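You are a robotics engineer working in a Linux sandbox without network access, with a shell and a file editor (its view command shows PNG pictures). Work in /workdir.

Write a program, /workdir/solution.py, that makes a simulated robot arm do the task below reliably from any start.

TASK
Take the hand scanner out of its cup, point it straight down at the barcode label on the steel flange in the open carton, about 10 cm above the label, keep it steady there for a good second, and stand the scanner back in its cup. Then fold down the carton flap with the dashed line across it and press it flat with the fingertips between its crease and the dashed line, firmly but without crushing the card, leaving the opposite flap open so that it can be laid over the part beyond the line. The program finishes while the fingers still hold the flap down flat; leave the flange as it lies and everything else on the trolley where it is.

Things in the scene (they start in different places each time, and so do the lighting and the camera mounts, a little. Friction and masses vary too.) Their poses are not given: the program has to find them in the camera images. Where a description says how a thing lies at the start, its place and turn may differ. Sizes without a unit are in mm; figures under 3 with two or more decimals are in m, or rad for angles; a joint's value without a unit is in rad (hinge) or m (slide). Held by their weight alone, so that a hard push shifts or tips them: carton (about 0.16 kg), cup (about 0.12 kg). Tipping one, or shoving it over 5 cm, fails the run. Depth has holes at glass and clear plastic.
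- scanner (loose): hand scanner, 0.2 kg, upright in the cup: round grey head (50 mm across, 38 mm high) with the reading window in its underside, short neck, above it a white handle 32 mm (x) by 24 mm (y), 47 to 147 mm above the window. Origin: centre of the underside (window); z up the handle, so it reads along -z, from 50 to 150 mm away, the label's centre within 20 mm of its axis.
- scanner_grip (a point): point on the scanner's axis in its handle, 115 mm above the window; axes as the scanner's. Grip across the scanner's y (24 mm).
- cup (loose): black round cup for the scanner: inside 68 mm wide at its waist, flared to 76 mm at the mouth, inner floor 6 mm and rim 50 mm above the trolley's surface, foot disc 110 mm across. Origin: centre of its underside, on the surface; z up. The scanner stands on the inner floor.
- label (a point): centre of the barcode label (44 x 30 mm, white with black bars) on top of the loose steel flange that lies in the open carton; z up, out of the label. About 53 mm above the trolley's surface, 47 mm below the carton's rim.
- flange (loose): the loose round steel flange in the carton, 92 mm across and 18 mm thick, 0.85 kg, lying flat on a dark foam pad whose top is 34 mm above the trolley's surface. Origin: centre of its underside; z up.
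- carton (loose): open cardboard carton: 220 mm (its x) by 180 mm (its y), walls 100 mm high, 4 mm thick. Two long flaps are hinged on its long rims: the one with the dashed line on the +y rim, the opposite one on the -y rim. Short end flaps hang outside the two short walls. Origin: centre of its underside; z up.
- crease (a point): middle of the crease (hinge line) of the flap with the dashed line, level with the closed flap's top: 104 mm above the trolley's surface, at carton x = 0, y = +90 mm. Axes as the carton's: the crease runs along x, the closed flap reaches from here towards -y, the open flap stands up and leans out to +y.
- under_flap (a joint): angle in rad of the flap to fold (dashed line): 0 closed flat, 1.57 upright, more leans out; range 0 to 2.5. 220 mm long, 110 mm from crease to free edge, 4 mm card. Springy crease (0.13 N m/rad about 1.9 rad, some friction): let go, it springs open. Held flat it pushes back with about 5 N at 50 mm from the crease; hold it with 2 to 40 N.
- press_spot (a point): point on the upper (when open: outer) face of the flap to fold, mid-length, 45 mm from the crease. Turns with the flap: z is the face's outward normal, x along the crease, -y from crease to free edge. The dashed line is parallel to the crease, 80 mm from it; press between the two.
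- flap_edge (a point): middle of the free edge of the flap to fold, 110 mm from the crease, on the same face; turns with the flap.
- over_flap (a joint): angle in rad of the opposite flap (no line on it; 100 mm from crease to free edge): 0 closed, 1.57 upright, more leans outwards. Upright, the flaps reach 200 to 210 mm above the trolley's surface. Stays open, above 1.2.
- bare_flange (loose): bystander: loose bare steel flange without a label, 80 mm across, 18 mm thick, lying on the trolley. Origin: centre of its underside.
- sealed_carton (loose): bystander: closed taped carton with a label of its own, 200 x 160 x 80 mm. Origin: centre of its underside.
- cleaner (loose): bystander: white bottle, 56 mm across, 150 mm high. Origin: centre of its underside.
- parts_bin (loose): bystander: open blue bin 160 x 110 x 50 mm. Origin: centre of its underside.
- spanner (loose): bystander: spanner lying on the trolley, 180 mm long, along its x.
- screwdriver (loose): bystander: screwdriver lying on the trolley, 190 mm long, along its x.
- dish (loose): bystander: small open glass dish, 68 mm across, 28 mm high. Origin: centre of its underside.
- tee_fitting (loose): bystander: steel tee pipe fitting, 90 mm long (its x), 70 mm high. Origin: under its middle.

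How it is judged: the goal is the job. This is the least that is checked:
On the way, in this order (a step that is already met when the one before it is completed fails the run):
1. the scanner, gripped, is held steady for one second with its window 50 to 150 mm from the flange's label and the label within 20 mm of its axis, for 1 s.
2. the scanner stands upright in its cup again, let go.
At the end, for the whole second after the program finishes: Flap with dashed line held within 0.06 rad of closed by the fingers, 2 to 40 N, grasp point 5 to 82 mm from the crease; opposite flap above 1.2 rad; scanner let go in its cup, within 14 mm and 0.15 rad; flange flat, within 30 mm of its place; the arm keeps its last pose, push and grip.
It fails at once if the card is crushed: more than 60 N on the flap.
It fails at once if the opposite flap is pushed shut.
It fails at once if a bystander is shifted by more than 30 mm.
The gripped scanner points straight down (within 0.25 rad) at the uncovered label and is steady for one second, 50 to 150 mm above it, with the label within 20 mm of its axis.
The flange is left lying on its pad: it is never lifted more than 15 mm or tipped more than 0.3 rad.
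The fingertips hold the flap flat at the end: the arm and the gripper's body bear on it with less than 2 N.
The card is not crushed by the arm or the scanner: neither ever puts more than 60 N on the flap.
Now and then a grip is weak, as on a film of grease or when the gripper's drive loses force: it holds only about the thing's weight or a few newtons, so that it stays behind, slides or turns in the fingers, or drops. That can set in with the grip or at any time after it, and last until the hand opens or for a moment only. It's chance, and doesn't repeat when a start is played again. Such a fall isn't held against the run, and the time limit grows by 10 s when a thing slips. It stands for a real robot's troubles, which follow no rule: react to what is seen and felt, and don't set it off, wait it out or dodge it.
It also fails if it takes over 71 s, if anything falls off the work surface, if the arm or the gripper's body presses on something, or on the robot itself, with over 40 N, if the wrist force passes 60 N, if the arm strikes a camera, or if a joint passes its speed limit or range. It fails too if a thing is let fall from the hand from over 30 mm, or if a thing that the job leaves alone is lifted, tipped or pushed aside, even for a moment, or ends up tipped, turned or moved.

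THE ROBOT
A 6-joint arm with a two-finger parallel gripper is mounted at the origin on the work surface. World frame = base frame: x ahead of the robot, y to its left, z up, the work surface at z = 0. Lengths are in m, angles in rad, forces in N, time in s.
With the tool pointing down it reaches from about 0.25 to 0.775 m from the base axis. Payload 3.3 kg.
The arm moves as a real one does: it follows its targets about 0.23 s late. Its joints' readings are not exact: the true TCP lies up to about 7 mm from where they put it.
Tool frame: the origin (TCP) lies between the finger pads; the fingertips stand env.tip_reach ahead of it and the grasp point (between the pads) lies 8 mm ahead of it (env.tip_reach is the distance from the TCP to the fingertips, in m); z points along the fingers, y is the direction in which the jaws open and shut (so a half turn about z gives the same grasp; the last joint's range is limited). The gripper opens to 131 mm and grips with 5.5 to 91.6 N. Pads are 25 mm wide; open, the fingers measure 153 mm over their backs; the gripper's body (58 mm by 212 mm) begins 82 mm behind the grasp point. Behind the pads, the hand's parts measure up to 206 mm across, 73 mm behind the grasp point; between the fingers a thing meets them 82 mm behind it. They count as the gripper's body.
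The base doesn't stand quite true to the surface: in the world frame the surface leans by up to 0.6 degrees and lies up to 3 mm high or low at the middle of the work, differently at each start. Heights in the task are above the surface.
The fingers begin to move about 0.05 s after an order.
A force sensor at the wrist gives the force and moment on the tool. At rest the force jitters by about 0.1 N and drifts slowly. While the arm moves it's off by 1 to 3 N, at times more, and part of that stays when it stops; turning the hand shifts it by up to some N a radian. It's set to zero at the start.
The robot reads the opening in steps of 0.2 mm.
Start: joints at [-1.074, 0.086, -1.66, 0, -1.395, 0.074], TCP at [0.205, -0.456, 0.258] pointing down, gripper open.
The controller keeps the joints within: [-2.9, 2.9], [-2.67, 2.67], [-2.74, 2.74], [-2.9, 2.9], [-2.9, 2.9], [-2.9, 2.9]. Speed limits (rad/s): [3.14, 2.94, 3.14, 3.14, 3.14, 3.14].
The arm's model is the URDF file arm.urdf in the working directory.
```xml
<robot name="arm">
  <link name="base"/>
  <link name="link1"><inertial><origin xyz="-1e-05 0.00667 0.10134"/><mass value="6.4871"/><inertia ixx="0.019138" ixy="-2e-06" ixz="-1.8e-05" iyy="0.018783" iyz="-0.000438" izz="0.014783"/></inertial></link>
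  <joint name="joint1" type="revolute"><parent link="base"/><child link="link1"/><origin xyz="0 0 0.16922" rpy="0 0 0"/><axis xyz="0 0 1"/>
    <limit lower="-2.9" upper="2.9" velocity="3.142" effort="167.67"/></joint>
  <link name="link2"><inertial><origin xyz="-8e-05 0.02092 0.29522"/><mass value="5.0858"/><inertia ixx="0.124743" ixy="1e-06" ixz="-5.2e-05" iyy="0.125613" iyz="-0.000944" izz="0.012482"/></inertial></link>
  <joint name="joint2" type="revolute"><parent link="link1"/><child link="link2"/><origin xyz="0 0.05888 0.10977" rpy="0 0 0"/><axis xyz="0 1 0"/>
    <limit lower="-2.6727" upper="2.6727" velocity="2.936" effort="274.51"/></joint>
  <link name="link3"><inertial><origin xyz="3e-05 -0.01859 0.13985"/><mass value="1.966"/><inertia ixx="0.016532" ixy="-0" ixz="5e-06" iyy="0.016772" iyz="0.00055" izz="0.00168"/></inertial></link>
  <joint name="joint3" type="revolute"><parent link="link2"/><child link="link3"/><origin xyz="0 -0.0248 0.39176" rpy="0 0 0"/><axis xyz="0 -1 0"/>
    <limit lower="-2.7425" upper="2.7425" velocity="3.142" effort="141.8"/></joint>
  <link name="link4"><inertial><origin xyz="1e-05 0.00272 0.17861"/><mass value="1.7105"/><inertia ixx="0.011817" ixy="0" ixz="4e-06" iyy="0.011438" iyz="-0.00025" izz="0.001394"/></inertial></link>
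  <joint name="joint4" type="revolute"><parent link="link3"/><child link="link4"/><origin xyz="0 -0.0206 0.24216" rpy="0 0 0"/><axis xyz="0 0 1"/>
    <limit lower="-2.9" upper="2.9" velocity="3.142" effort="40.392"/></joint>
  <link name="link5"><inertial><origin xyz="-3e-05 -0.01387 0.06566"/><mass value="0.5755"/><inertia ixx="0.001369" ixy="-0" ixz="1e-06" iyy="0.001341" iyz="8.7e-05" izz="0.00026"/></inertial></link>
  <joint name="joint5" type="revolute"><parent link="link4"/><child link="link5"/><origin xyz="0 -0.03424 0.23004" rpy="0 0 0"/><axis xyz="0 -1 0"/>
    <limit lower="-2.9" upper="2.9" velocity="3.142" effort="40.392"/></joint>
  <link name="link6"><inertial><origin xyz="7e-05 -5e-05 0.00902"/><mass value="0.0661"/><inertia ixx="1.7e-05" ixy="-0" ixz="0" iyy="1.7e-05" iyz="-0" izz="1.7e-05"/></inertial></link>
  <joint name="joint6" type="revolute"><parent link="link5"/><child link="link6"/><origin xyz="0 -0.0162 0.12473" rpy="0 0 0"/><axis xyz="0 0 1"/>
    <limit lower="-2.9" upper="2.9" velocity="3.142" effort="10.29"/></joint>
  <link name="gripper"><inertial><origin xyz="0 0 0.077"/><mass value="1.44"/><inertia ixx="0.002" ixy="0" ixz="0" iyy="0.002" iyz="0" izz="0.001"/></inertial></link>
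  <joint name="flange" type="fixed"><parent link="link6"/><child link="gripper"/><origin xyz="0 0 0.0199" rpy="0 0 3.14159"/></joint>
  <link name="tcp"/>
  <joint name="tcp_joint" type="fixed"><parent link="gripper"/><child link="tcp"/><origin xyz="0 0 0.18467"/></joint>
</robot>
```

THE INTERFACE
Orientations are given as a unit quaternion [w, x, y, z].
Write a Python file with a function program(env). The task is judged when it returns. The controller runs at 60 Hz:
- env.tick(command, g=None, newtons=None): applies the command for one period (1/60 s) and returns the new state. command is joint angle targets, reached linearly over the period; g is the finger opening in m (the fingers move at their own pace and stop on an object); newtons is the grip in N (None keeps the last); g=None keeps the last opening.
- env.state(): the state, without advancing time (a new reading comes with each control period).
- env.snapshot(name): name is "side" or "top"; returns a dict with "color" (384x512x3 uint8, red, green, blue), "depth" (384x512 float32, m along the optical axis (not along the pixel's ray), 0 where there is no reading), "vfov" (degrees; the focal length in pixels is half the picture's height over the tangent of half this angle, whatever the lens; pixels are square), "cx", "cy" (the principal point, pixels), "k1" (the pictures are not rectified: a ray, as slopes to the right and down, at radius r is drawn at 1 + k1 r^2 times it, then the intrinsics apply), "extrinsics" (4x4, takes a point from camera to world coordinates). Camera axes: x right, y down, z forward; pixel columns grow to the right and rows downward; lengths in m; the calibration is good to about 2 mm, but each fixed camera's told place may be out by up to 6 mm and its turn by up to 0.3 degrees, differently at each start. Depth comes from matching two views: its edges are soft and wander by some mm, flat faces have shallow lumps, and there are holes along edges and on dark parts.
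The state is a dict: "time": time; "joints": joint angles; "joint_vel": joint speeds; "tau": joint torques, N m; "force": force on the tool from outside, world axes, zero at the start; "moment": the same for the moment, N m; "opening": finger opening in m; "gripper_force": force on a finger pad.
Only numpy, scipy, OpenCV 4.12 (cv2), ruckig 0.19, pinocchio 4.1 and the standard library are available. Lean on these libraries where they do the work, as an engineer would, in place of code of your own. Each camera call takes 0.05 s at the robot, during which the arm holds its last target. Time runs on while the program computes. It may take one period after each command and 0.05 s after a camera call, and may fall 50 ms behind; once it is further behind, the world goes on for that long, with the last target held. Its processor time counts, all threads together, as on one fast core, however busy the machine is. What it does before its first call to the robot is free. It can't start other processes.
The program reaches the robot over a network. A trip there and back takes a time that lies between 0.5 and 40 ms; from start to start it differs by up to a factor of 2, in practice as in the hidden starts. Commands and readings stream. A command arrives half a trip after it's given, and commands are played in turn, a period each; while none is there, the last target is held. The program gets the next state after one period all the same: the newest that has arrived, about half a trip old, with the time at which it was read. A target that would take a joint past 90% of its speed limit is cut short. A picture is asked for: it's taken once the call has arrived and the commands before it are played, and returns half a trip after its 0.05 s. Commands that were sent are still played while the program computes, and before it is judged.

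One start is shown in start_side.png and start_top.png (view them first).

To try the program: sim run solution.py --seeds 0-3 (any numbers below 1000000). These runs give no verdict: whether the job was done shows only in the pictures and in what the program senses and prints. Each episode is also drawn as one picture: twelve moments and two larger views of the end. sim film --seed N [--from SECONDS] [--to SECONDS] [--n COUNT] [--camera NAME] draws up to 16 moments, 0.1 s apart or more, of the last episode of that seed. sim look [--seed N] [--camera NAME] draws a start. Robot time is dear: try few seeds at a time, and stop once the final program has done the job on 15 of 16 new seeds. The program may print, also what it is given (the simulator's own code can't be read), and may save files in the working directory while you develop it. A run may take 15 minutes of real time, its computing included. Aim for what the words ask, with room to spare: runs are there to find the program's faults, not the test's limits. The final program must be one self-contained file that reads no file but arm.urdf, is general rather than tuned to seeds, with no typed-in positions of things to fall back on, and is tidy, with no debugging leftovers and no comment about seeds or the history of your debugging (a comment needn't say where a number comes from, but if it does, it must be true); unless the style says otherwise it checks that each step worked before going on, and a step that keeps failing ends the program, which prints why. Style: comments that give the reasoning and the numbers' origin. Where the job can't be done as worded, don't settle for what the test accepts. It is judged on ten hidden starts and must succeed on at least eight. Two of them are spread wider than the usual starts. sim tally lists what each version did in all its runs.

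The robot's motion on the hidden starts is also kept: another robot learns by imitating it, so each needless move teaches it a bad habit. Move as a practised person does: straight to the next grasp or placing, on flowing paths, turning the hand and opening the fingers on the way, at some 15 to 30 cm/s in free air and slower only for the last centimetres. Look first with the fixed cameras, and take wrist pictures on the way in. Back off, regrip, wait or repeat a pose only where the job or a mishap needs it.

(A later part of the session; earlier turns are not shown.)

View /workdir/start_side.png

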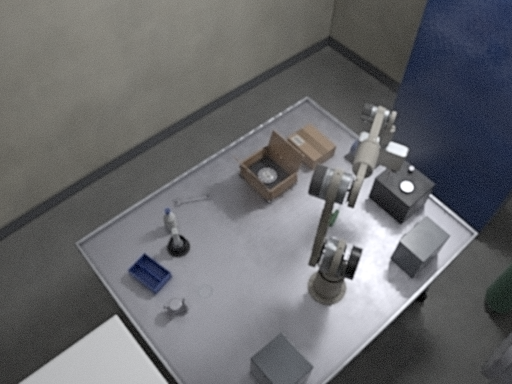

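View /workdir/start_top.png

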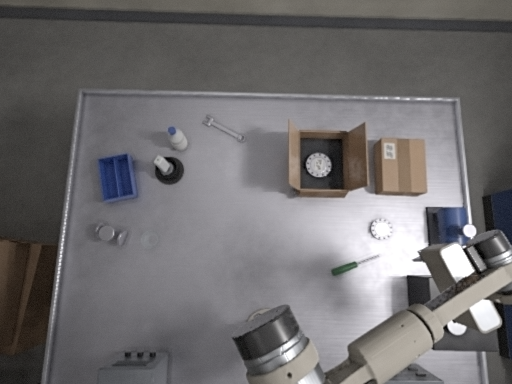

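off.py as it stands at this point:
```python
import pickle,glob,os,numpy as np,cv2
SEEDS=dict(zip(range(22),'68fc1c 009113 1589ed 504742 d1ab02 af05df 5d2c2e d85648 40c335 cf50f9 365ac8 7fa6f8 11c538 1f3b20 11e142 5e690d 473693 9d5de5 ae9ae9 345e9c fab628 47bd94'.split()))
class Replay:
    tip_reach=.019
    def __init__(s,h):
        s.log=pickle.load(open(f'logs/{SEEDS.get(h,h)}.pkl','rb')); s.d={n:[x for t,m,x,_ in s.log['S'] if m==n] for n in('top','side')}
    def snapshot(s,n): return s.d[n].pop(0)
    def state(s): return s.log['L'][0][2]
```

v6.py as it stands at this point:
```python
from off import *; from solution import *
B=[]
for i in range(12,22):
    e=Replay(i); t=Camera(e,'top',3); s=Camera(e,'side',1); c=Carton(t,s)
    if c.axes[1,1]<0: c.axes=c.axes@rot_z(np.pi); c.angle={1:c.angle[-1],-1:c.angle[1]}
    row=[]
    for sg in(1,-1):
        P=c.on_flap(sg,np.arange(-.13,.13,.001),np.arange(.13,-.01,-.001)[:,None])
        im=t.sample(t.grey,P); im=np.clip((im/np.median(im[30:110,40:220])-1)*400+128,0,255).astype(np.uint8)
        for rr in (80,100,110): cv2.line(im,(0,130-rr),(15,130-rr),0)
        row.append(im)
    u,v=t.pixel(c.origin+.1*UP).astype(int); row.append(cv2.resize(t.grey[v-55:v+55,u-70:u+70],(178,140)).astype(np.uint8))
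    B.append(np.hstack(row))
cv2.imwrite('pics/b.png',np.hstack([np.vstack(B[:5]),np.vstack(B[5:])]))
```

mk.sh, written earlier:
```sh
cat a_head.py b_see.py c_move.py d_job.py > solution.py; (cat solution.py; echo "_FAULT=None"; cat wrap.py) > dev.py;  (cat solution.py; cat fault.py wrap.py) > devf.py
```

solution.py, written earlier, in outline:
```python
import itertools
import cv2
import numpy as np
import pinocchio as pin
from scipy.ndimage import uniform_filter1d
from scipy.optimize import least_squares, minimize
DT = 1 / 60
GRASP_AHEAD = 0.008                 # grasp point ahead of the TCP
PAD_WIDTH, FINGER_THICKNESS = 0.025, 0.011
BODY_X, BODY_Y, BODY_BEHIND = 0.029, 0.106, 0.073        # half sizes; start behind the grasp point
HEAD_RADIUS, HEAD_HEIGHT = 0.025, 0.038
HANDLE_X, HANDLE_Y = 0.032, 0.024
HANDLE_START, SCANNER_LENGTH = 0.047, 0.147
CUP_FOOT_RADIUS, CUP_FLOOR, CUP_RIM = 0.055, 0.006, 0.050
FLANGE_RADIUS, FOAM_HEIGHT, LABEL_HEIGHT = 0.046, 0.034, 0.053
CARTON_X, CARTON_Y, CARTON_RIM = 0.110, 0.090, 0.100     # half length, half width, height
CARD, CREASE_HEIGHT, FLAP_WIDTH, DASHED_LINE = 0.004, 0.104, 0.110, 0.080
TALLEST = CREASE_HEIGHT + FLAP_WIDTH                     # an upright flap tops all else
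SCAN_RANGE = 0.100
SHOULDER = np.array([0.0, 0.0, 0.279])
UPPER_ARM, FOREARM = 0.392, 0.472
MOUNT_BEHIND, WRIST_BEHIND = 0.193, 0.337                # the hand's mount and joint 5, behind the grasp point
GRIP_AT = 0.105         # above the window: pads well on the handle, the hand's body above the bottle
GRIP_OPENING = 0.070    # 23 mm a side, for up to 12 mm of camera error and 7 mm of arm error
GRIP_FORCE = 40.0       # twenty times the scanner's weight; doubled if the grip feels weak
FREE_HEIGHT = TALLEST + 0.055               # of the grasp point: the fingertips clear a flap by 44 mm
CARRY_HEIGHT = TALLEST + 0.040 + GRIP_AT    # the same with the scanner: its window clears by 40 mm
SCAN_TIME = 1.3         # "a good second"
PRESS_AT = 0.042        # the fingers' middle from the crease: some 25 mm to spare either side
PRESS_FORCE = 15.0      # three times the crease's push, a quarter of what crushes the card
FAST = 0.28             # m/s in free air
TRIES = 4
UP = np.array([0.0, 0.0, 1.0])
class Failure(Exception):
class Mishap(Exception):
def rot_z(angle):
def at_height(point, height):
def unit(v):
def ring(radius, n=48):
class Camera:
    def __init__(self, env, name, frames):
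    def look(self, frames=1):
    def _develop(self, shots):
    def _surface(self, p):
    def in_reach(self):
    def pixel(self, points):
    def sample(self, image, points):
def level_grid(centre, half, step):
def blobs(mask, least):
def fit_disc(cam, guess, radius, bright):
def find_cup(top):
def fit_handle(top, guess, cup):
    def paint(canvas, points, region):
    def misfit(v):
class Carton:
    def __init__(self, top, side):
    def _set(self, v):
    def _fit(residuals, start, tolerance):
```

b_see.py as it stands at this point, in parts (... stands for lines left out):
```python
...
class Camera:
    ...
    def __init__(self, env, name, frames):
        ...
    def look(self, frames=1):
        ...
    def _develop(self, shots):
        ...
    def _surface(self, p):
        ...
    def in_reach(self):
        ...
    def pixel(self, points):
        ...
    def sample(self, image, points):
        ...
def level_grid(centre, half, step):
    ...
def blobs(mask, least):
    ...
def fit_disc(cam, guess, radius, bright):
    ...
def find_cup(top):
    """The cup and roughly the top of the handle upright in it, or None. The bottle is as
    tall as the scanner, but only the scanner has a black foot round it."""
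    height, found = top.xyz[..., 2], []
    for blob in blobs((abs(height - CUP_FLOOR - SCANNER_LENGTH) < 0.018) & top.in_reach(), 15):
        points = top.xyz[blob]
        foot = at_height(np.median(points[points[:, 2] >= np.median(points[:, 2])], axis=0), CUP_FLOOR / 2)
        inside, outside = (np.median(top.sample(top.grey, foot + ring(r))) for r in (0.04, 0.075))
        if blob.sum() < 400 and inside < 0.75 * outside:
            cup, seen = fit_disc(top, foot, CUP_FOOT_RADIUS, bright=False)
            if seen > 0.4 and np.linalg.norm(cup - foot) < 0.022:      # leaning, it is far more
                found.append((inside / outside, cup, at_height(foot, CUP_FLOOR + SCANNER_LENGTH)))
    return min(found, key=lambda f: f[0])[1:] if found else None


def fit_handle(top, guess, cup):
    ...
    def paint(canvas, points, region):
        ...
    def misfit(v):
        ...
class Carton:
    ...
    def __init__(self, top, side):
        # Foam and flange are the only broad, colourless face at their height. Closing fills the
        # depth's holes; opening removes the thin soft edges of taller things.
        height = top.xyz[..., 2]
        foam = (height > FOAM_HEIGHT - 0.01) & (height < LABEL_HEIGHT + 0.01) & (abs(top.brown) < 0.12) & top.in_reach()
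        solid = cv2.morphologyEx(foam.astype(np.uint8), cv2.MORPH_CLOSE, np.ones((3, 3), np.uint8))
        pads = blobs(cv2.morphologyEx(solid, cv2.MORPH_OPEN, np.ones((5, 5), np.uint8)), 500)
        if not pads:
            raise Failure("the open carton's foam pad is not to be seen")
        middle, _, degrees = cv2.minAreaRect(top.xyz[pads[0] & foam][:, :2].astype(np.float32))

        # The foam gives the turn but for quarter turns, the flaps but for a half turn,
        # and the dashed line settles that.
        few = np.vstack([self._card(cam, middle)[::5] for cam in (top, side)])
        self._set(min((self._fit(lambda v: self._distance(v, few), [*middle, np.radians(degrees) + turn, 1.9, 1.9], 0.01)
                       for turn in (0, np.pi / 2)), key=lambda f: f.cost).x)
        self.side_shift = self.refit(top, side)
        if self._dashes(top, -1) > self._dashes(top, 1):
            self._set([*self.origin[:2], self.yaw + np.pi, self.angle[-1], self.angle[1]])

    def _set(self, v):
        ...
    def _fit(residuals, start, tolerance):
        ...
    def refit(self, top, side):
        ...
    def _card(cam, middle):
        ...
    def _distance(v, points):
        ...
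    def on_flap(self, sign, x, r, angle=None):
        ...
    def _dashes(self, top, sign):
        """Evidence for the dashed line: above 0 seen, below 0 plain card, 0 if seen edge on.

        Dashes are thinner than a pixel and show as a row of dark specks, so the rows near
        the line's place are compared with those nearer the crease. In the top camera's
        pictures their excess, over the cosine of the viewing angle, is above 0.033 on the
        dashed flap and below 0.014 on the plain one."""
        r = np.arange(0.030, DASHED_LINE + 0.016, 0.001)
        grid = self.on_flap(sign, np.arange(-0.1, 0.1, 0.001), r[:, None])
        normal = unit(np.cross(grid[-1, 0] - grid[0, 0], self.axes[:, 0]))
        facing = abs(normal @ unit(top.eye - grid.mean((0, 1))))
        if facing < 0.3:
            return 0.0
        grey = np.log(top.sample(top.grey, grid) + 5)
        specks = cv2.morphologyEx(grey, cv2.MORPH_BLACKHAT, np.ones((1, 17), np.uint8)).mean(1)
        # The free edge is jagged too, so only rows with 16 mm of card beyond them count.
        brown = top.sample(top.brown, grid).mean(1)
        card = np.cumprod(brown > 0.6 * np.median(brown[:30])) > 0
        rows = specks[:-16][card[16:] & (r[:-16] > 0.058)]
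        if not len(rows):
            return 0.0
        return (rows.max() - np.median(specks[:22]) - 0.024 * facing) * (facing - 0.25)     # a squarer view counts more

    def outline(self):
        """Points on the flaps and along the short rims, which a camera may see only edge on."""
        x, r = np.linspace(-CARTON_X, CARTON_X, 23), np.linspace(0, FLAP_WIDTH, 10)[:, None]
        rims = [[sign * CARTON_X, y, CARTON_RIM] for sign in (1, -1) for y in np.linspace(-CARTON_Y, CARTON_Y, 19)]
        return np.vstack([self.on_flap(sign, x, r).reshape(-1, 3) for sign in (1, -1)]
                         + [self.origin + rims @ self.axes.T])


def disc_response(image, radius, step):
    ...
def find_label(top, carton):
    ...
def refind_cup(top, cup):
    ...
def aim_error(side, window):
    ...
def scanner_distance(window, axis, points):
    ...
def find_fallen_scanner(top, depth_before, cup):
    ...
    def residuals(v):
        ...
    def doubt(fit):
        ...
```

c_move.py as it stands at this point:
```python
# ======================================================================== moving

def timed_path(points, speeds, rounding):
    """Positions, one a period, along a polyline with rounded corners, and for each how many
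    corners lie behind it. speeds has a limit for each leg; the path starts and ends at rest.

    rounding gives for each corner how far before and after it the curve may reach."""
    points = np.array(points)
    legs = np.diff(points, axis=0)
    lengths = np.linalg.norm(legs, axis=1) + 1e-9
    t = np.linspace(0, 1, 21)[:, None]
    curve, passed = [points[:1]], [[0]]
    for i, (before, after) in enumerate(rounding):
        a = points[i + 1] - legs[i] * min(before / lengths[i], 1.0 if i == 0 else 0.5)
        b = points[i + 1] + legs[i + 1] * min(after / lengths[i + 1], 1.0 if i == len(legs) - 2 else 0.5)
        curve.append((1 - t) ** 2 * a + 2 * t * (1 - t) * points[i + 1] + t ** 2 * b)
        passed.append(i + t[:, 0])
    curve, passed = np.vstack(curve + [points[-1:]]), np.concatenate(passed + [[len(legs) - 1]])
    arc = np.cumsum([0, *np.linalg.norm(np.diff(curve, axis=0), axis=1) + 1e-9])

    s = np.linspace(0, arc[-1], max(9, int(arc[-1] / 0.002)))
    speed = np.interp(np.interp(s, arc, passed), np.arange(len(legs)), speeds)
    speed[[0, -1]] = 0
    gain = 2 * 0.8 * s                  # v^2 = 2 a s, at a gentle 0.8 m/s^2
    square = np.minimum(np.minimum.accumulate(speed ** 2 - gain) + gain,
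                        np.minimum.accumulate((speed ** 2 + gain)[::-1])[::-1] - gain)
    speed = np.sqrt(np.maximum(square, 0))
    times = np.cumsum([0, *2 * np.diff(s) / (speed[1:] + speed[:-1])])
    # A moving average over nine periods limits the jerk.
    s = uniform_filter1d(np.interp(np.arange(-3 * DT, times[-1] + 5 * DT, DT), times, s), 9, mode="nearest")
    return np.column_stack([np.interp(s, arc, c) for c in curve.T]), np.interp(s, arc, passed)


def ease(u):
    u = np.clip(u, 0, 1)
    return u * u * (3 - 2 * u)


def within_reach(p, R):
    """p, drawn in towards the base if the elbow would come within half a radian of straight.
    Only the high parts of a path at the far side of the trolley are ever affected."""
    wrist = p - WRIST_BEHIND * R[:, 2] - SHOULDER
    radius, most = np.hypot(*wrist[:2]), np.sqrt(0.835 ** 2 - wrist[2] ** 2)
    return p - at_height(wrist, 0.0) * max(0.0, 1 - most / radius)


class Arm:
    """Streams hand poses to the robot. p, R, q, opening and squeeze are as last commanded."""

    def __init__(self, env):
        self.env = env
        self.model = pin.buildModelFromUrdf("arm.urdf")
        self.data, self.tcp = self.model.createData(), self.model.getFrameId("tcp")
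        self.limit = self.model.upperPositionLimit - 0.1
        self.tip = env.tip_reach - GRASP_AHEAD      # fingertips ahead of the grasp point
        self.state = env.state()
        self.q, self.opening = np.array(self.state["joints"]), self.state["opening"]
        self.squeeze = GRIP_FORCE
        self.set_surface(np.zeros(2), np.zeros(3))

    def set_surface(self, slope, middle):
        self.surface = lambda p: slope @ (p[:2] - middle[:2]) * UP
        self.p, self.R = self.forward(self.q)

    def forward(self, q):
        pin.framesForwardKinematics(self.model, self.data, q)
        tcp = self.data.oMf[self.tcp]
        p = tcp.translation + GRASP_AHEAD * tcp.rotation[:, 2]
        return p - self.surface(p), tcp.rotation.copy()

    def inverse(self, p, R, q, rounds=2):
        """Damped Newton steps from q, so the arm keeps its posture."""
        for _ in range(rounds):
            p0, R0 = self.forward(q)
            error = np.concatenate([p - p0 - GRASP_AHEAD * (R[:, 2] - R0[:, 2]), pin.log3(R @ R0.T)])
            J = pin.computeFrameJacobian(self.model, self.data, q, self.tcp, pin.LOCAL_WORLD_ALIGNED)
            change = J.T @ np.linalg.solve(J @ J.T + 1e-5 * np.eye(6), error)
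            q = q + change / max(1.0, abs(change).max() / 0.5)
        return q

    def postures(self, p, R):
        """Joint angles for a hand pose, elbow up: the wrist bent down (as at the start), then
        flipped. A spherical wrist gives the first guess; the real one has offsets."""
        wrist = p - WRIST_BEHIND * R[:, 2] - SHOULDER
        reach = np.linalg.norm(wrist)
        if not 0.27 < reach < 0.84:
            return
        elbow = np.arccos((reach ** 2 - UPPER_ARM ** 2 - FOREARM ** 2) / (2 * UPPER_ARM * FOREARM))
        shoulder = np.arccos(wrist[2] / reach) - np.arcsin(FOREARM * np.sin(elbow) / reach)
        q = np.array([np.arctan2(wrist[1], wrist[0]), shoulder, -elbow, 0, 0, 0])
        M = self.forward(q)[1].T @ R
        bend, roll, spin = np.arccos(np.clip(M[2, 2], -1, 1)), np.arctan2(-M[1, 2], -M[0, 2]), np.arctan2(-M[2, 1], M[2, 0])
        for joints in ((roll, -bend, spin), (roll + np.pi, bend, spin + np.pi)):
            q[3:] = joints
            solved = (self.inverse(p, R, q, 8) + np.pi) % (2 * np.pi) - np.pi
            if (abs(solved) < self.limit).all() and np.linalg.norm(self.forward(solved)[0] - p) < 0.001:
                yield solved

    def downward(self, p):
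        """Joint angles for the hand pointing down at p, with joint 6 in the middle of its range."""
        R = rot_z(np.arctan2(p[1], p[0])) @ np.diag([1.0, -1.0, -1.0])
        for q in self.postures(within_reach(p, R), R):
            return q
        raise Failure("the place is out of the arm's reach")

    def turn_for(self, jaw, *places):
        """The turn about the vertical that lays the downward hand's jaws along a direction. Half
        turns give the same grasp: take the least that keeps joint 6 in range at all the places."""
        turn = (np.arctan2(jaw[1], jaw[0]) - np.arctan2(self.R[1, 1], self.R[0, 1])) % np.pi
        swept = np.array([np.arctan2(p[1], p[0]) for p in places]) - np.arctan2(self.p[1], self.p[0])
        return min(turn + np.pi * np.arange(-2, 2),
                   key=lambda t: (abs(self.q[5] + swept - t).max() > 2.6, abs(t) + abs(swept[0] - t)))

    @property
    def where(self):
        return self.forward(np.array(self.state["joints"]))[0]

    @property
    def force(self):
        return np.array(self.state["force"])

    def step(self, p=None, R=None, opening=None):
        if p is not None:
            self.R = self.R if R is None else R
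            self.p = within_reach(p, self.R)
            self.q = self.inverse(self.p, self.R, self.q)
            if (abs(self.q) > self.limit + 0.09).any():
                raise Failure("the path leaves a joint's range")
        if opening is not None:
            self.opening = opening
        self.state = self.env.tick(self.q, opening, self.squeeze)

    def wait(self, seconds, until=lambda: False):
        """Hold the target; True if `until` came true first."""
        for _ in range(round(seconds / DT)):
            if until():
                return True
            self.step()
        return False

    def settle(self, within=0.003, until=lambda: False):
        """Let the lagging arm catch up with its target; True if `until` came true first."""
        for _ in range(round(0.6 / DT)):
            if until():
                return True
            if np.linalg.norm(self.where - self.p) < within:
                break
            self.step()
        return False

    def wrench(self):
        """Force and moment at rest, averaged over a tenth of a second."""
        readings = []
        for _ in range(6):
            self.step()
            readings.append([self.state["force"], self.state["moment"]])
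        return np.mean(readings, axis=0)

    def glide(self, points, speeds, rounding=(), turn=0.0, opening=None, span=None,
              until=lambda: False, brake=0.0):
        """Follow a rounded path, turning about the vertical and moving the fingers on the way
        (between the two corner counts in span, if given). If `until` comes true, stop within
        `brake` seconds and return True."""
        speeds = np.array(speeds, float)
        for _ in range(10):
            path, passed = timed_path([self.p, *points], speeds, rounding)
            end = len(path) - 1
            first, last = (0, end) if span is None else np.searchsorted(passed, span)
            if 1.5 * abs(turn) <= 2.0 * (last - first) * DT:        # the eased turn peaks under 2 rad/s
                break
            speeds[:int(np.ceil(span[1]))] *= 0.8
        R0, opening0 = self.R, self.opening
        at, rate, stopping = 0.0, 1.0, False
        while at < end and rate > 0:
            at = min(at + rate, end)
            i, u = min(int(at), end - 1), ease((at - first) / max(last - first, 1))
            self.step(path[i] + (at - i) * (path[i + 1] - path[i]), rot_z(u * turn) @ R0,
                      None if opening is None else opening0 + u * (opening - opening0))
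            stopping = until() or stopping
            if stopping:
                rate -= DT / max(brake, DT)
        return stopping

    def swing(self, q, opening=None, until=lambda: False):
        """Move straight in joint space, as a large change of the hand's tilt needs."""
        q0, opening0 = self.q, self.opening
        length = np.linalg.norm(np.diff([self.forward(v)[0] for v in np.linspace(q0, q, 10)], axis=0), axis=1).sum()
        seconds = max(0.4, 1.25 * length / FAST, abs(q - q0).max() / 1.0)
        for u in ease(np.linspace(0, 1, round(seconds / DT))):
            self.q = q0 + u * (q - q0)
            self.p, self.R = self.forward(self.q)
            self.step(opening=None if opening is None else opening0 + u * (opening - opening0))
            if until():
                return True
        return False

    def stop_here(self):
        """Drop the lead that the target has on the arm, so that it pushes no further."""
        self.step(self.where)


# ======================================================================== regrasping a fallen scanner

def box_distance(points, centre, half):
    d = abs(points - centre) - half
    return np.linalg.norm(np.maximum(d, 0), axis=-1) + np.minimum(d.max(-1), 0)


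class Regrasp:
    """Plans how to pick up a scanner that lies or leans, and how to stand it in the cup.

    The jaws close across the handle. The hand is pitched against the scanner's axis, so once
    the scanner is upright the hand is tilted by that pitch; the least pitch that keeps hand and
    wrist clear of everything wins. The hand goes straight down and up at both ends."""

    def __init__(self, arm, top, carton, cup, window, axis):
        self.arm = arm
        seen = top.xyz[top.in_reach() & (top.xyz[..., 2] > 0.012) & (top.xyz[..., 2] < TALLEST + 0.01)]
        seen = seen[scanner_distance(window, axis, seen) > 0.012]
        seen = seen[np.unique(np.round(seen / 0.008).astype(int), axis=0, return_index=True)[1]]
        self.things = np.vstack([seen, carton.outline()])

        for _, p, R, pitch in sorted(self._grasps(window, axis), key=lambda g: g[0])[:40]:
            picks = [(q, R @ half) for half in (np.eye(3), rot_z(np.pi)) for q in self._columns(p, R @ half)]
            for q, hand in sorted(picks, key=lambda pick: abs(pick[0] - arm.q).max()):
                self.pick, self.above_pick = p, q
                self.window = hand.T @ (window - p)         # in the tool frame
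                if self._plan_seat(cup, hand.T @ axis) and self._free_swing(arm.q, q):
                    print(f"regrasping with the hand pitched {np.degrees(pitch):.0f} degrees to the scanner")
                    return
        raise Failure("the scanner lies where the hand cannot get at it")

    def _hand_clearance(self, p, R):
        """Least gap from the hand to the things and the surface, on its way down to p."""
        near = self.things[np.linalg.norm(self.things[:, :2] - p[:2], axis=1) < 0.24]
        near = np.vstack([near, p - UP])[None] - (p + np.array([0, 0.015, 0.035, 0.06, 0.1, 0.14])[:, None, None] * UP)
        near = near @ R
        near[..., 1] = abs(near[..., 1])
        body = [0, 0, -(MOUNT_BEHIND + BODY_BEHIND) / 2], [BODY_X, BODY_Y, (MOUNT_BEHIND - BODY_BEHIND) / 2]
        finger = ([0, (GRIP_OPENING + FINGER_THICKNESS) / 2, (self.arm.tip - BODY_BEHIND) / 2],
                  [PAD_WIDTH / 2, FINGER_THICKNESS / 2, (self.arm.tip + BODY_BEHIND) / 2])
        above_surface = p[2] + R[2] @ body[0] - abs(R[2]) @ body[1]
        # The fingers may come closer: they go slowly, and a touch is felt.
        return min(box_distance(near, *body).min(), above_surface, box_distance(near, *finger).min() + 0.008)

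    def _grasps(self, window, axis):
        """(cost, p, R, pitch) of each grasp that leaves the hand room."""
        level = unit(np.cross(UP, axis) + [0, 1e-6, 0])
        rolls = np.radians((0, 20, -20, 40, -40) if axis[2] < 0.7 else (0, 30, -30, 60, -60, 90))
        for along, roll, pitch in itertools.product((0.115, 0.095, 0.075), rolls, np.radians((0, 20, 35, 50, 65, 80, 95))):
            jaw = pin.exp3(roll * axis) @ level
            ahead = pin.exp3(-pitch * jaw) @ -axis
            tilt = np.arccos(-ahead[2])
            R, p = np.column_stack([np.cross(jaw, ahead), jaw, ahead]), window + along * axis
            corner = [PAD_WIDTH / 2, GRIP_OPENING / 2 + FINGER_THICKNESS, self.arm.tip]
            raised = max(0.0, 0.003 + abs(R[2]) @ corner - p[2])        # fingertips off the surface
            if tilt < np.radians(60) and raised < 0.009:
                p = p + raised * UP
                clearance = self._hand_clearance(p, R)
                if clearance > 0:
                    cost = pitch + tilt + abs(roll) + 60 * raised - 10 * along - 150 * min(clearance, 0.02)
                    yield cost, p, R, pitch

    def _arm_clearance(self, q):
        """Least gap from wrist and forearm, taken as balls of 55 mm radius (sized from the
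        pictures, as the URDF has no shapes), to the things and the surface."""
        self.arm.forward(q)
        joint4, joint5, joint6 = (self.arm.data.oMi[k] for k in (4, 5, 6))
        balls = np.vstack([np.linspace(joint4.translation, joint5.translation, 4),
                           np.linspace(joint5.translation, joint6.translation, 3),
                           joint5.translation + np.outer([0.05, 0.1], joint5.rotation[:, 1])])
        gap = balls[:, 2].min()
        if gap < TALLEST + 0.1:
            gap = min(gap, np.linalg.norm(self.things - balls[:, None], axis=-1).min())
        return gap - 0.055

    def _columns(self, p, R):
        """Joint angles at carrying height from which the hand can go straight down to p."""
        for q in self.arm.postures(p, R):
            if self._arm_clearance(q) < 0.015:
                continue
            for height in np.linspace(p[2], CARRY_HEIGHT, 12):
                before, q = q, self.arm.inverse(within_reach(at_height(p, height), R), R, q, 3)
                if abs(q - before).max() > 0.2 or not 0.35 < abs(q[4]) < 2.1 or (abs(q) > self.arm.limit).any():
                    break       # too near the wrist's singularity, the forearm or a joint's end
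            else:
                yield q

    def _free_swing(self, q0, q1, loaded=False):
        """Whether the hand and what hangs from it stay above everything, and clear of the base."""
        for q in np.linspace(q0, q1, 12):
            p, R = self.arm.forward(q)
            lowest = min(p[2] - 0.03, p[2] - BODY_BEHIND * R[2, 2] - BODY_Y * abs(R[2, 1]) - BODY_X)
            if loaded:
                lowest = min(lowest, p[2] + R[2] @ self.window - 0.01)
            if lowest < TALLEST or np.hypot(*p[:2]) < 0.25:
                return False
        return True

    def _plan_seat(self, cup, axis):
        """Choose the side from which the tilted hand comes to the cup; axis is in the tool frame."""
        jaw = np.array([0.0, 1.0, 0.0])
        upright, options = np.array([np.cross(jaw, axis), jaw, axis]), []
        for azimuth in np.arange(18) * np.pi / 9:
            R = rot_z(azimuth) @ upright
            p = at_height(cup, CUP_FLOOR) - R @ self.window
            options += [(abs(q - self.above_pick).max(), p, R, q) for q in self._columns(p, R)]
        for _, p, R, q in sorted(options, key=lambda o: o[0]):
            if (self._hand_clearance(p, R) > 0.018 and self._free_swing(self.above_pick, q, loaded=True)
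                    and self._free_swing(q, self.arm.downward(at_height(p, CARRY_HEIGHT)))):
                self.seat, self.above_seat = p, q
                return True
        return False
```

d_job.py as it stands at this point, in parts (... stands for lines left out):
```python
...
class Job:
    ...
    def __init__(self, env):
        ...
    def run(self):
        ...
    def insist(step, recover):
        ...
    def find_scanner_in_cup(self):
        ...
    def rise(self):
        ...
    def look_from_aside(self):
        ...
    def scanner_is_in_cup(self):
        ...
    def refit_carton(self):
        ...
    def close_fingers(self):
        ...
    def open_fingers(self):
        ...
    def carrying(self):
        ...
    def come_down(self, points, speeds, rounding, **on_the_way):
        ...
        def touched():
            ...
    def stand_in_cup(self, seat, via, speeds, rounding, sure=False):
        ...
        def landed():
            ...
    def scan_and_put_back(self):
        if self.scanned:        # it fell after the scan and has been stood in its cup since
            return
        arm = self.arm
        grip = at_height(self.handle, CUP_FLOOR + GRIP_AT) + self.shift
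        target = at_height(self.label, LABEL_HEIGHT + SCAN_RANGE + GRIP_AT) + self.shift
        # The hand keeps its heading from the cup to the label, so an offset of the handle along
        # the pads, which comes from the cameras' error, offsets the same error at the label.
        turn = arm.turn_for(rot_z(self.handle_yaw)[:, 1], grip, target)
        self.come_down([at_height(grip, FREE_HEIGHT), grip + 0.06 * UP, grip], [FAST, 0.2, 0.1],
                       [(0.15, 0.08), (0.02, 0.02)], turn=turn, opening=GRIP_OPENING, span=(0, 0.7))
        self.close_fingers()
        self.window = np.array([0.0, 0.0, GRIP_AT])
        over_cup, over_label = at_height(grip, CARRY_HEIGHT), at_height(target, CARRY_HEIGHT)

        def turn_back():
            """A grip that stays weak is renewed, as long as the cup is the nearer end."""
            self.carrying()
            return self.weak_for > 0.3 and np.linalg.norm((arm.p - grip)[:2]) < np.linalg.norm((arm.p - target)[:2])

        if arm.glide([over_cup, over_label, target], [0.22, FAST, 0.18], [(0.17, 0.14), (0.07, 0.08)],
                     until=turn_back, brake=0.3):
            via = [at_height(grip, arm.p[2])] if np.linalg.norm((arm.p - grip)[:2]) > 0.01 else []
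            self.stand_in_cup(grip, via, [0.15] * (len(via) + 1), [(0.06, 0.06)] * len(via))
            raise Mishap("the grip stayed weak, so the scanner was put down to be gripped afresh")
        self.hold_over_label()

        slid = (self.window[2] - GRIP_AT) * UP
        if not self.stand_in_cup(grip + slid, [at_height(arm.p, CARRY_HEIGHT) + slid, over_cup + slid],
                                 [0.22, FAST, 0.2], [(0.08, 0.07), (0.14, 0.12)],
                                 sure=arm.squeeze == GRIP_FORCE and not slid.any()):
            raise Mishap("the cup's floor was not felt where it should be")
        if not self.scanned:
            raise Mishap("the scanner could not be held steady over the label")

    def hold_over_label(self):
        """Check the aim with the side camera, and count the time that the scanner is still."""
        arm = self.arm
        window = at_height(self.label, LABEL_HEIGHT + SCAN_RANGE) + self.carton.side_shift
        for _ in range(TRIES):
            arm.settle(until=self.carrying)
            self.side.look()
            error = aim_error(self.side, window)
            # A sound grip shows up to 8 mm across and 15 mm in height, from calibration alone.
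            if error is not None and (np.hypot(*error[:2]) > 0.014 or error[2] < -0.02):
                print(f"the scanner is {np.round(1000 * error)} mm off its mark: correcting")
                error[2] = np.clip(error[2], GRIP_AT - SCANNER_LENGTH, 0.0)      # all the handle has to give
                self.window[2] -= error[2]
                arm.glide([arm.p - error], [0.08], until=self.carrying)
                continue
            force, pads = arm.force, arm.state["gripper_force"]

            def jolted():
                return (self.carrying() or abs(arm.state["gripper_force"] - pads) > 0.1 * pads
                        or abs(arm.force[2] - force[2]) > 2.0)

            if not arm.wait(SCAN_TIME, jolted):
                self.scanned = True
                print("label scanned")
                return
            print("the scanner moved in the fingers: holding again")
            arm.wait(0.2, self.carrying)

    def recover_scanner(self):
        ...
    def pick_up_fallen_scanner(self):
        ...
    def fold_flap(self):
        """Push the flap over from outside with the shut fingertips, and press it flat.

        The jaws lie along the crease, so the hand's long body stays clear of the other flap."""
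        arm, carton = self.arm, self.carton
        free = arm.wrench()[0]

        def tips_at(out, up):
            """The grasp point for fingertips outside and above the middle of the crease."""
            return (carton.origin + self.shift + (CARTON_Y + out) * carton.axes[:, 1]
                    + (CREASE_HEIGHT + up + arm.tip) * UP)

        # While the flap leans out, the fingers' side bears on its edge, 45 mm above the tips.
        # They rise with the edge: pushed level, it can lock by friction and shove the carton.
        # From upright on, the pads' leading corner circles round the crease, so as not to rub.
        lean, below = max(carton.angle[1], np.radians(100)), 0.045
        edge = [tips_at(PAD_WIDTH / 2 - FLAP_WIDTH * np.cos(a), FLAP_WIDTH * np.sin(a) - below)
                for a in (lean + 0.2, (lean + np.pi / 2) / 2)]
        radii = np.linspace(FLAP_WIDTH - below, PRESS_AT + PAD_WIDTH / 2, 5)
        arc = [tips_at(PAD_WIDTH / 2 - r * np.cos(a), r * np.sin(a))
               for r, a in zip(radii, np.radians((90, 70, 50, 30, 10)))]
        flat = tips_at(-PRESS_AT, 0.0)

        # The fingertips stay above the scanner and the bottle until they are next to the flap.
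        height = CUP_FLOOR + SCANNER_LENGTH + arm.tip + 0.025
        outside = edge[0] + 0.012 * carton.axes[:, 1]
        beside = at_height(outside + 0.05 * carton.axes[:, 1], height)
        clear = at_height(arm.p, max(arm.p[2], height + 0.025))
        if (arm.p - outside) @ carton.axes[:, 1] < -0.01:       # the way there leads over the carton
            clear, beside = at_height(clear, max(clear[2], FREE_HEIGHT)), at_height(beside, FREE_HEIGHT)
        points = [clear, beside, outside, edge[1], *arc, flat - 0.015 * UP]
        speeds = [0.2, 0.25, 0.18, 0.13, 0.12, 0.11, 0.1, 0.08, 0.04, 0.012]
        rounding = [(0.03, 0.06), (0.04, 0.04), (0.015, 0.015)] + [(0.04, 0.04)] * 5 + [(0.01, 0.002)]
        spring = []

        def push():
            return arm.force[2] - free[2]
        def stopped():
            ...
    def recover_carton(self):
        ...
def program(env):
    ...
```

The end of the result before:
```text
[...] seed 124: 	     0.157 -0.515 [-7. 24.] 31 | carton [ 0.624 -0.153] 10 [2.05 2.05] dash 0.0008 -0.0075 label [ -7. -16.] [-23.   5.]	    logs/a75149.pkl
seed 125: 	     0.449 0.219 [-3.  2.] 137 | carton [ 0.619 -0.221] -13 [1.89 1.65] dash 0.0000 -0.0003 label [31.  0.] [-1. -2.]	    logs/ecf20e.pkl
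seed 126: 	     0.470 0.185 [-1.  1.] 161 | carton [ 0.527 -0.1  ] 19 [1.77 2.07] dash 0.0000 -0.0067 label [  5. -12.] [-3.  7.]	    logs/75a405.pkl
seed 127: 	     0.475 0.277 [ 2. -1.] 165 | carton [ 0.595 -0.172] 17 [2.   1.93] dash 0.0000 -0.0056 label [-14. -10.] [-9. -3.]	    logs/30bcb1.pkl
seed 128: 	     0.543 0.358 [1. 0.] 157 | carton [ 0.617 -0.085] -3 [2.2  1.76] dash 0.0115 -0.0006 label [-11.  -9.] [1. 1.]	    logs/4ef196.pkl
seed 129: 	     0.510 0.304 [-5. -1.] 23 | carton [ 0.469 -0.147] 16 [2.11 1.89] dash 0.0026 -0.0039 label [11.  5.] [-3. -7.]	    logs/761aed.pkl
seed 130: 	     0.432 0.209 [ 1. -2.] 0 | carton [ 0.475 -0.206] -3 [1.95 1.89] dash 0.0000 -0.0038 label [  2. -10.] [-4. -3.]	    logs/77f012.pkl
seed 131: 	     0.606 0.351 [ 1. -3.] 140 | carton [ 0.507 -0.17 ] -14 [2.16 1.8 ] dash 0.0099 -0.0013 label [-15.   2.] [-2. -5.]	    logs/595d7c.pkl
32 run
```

```bash
cd /workdir; cat > v6.py <<'E'
from off import *; from solution import *
import sys
B=[]
for i in sys.argv[1:]:
    e=Replay(i); t=Camera(e,'top',3); s=Camera(e,'side',1); c=Carton(t,s)
    row=[]
    for cam,sg,sh in((t,1,0),(t,-1,0),(s,1,c.side_shift),(s,-1,c.side_shift)):
        P=c.on_flap(sg,np.arange(-.13,.13,.001),np.arange(.13,-.05,-.001)[:,None])+sh
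        im=cam.sample(cam.grey,P); im=np.clip((im/np.median(im[30:110,40:220])-1)*400+128,0,255).astype(np.uint8)
        for rr in (0,80,100,110): cv2.line(im,(0,130-rr),(15,130-rr),0)
        row.append(im)
    row.append(cv2.resize(t.grey[70:384,60:512],(300,180),interpolation=cv2.INTER_AREA).astype(np.uint8))
    B.append(np.hstack(row))
cv2.imwrite('pics/b.png',np.vstack(B))
E
python3 v6.py a75149 ecf20e fe2a19 4ef196 f3be7f 424f56 5d2c2e
```

View /workdir/pics/b.png

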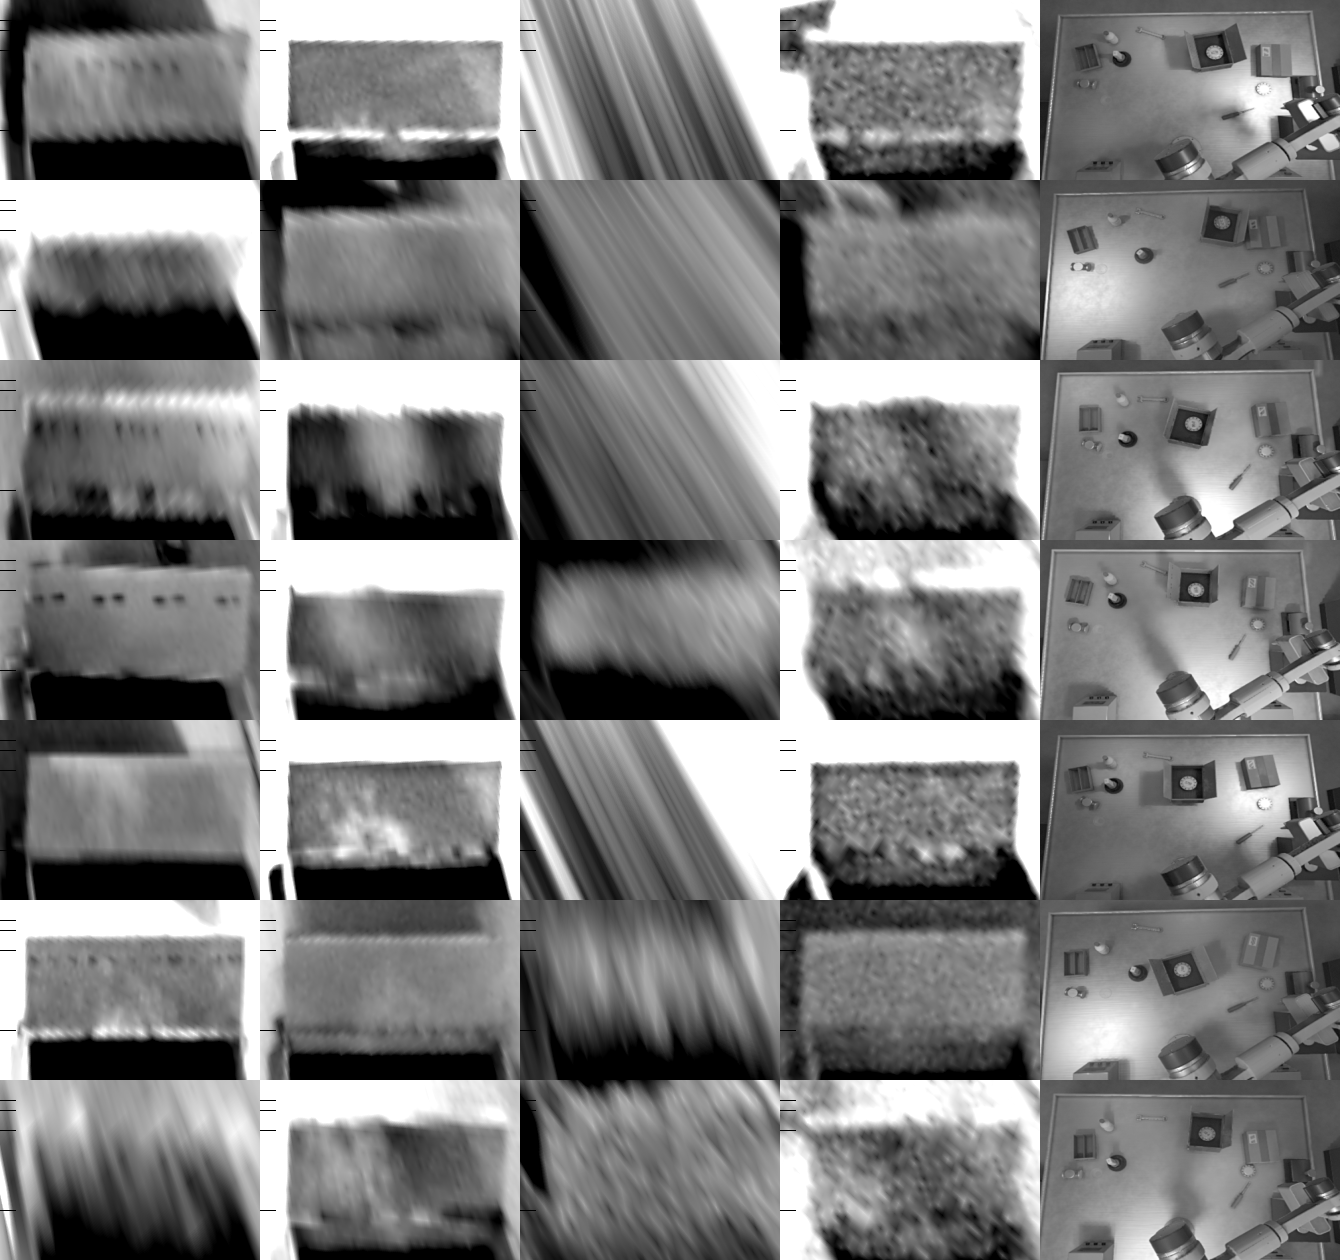

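```bash
cd /workdir; python3 - <<'E'
def rep(s,a,b,n=1):
    assert s.count(a)>=1,a
    return s.replace(a,b,n)
def between(s,a,b,new):
    i=s.index(a); j=s.index(b,i); return s[:i]+new+s[j:]
s=open('b_see.py').read()
s=rep(s,'''        # The foam gives the turn but for quarter turns, the flaps but for a half turn,
        # and the dashed line settles that.
''','''        # The foam gives the turn but for quarter turns, and the flaps but for a half turn.
''')
s=between(s,'        if self._dashes(top, -1)','            self._set([*self','''        # The dashed line settles that. It can be invisible (edge on, or between two rows of
        # pixels); then the pose with the smaller turn from the world's axes is taken.
        dashes = {sign: self._dashes(top, sign) for sign in (1, -1)}
        if max(dashes.values()) > 0.03:
            reverse = dashes[-1] > dashes[1]
        else:
            reverse = np.cos(self.yaw) < 0
        if reverse:
''')
s=between(s,'        """Evidence for the dashed line','        r = np.arange(0.030','''        """How strongly a flap shows the dashed line; 0 if it is seen edge on.

        Dashes are thinner than a pixel and show as a row of dark specks, so the rows near
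        the line's place are compared with those nearer the crease. In the top camera's
        pictures plain card scores up to 0.02 and the dashes mostly 0.04 to 0.1."""
''')
s=between(s,'        if not len(rows):','\n    def outline','''        return (rows.max() - np.median(specks[:22])) / facing if len(rows) else 0.0
''')
s=rep(s,'''but only the scanner has a black foot round it."""''','''but only the scanner has a black foot round it, with bare steel beyond."""''')
s=rep(s,'''        if blob.sum() < 400 and inside < 0.75 * outside:''','''        bare = np.mean(abs(top.sample(height.astype(np.float32), foot + ring(0.075))) < 0.012)
        if blob.sum() < 400 and inside < 0.75 * outside and bare > 0.3:''')
open('b_see.py','w').write(s)

s=open('c_move.py').read()
s=between(s,'    def _hand_clearance','    def _grasps','')
s=s.replace('self._hand_clearance(p, R)','self.arm.hand_clearance(self.things, p, R)')
s=between(s,'def box_distance','class Regrasp','')
s=rep(s,'class Arm:','''def box_distance(points, centre, half):
    d = abs(points - centre) - half
    return np.linalg.norm(np.maximum(d, 0), axis=-1) + np.minimum(d.max(-1), 0)


class Arm:''')
s=rep(s,'''    @property
    def where''','''    def hand_clearance(self, things, p, R):
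        """Least gap from the open hand to some points and to the surface, on its way down to p."""
        near = np.vstack([things[np.linalg.norm(things[:, :2] - p[:2], axis=1) < 0.24], p - UP])   # never empty
        near = (near - p - np.array([0, 0.015, 0.035, 0.06, 0.1, 0.14])[:, None, None] * UP) @ R
        near[..., 1] = abs(near[..., 1])
        body = [0, 0, -(MOUNT_BEHIND + BODY_BEHIND) / 2], [BODY_X, BODY_Y, (MOUNT_BEHIND - BODY_BEHIND) / 2]
        finger = ([0, (GRIP_OPENING + FINGER_THICKNESS) / 2, (self.tip - BODY_BEHIND) / 2],
                  [PAD_WIDTH / 2, FINGER_THICKNESS / 2, (self.tip + BODY_BEHIND) / 2])
        above_surface = p[2] + R[2] @ body[0] - abs(R[2]) @ body[1]
        # The fingers may come closer: they go slowly, and a touch is felt.
        return min(box_distance(near, *body).min(), above_surface, box_distance(near, *finger).min() + 0.008)

    @property
    def where''')
open('c_move.py','w').write(s)

s=open('d_job.py').read()
s=between(s,'        grip = at_height(self.handle','        def turn_back','''        # The hand keeps its heading from the cup to the label, so an offset of the handle along
        # the pads, which comes from the cameras' error, offsets the same error at the label.
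        turn = arm.turn_for(rot_z(self.handle_yaw)[:, 1], self.handle, self.label)
        # Next to the carton, the handle is taken higher up to keep the hand's body off the flap.
        for grip_at in GRIP_AT + np.array([0.0, 0.01, 0.02, 0.03]):
            grip = at_height(self.handle, CUP_FLOOR + grip_at)
            if arm.hand_clearance(self.carton.outline(), grip, rot_z(turn) @ arm.R) > 0.012:
                break
        grip += self.shift
        self.come_down([at_height(grip, FREE_HEIGHT), grip + 0.055 * UP, grip], [FAST, 0.2, 0.1],
                       [(0.15, 0.08), (0.02, 0.02)], turn=turn, opening=GRIP_OPENING, span=(0, 0.7))
        self.close_fingers()
        self.window = np.array([0.0, 0.0, grip_at])
        target = at_height(self.label, LABEL_HEIGHT + SCAN_RANGE + grip_at) + self.shift
        over_cup, over_label = (at_height(p, CARRY_HEIGHT + grip_at - GRIP_AT) for p in (grip, target))

''')
s=rep(s,"slid = (self.window[2] - GRIP_AT) * UP","slid = (self.window[2] - grip_at) * UP")
s=rep(s,"[at_height(arm.p, CARRY_HEIGHT) + slid,","[at_height(arm.p, over_cup[2]) + slid,")
s=rep(s,"error[2] = np.clip(error[2], GRIP_AT - SCANNER_LENGTH, 0.0)      # all the handle has to give","error[2] = np.clip(error[2], self.window[2] - SCANNER_LENGTH, 0.0)     # it can only slide out")
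s=between(s,'        def tips_at','        # While the flap leans','''        # The fingers work at the middle of the flap, unless the scanner stands right before it.
        x, y, _ = (self.handle - carton.origin) @ carton.axes
        along = x - np.copysign(0.045, x) if abs(x) < 0.045 and 0 < y < CARTON_Y + 0.18 else 0.0

        def tips_at(out, up):
            """The grasp point for fingertips outside and above the crease."""
            return carton.origin + self.shift + carton.axes @ [along, CARTON_Y + out, CREASE_HEIGHT + up + arm.tip]

''')
s=between(s,'        beside = at_height(outside','            clear, beside','''        room = (arm.p - outside) @ carton.axes[:, 1]
        beside = at_height(outside + np.clip(room / 2, 0.01, 0.05) * carton.axes[:, 1], height)
        clear = at_height(arm.p, max(arm.p[2], height + 0.025))
        if room < -0.01:        # the way there leads over the carton
''')
open('d_job.py','w').write(s)
E
sh mk.sh; cat > v15.py <<'E'
from off import *; from solution import *
np.set_printoptions(precision=3,suppress=True,linewidth=200)
A=[];B=[];D=[]
for f in sorted(glob.glob('logs/??????.pkl')):
    h=f[5:11]; e=Replay(h); t=Camera(e,'top',3); s=Camera(e,'side',1); cup,g=find_cup(t); hp,yaw=fit_handle(t,g,cup); c=Carton(t,s); find_label(t,c)
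    assert c.axes[1,1]>0 and cup[1]>0,h
    D.append((c._dashes(t,1),c._dashes(t,-1),*((hp-g)[:2]*1e3),*((hp-cup)[:2]*1e3)))
    im=t.sample(t.grey,hp+level_grid(0,.04,.0006)@rot_z(yaw).T); im=cv2.cvtColor(((im-im.min())/np.ptp(im)*255).astype(np.uint8),cv2.COLOR_GRAY2BGR); cv2.rectangle(im,(47,40),(87,93),(0,0,255)); cv2.putText(im,h,(2,10),0,.35,(0,255,0)); B.append(im)
D=np.array(D); print(np.sort(D[:,0])); print(np.sort(D[:,1])); print(D[:,2:].min(0),D[:,2:].max(0))
B+=[B[0]*0]*(-len(B)%10)
cv2.imwrite('pics/b.png',np.vstack([np.hstack(B[i:i+10]) for i in range(0,len(B),10)]))
E
OMP_NUM_THREADS=1 python3 v15.py
```

View /workdir/pics/b.png

```text
Traceback (most recent call last):
  File "/workdir/v15.py", line 6, in <module>
    assert c.axes[1,1]>0 and cup[1]>0,h
           ^^^^^^^^^^^^^^^^^^^^^^^^^^
AssertionError: a75149
```

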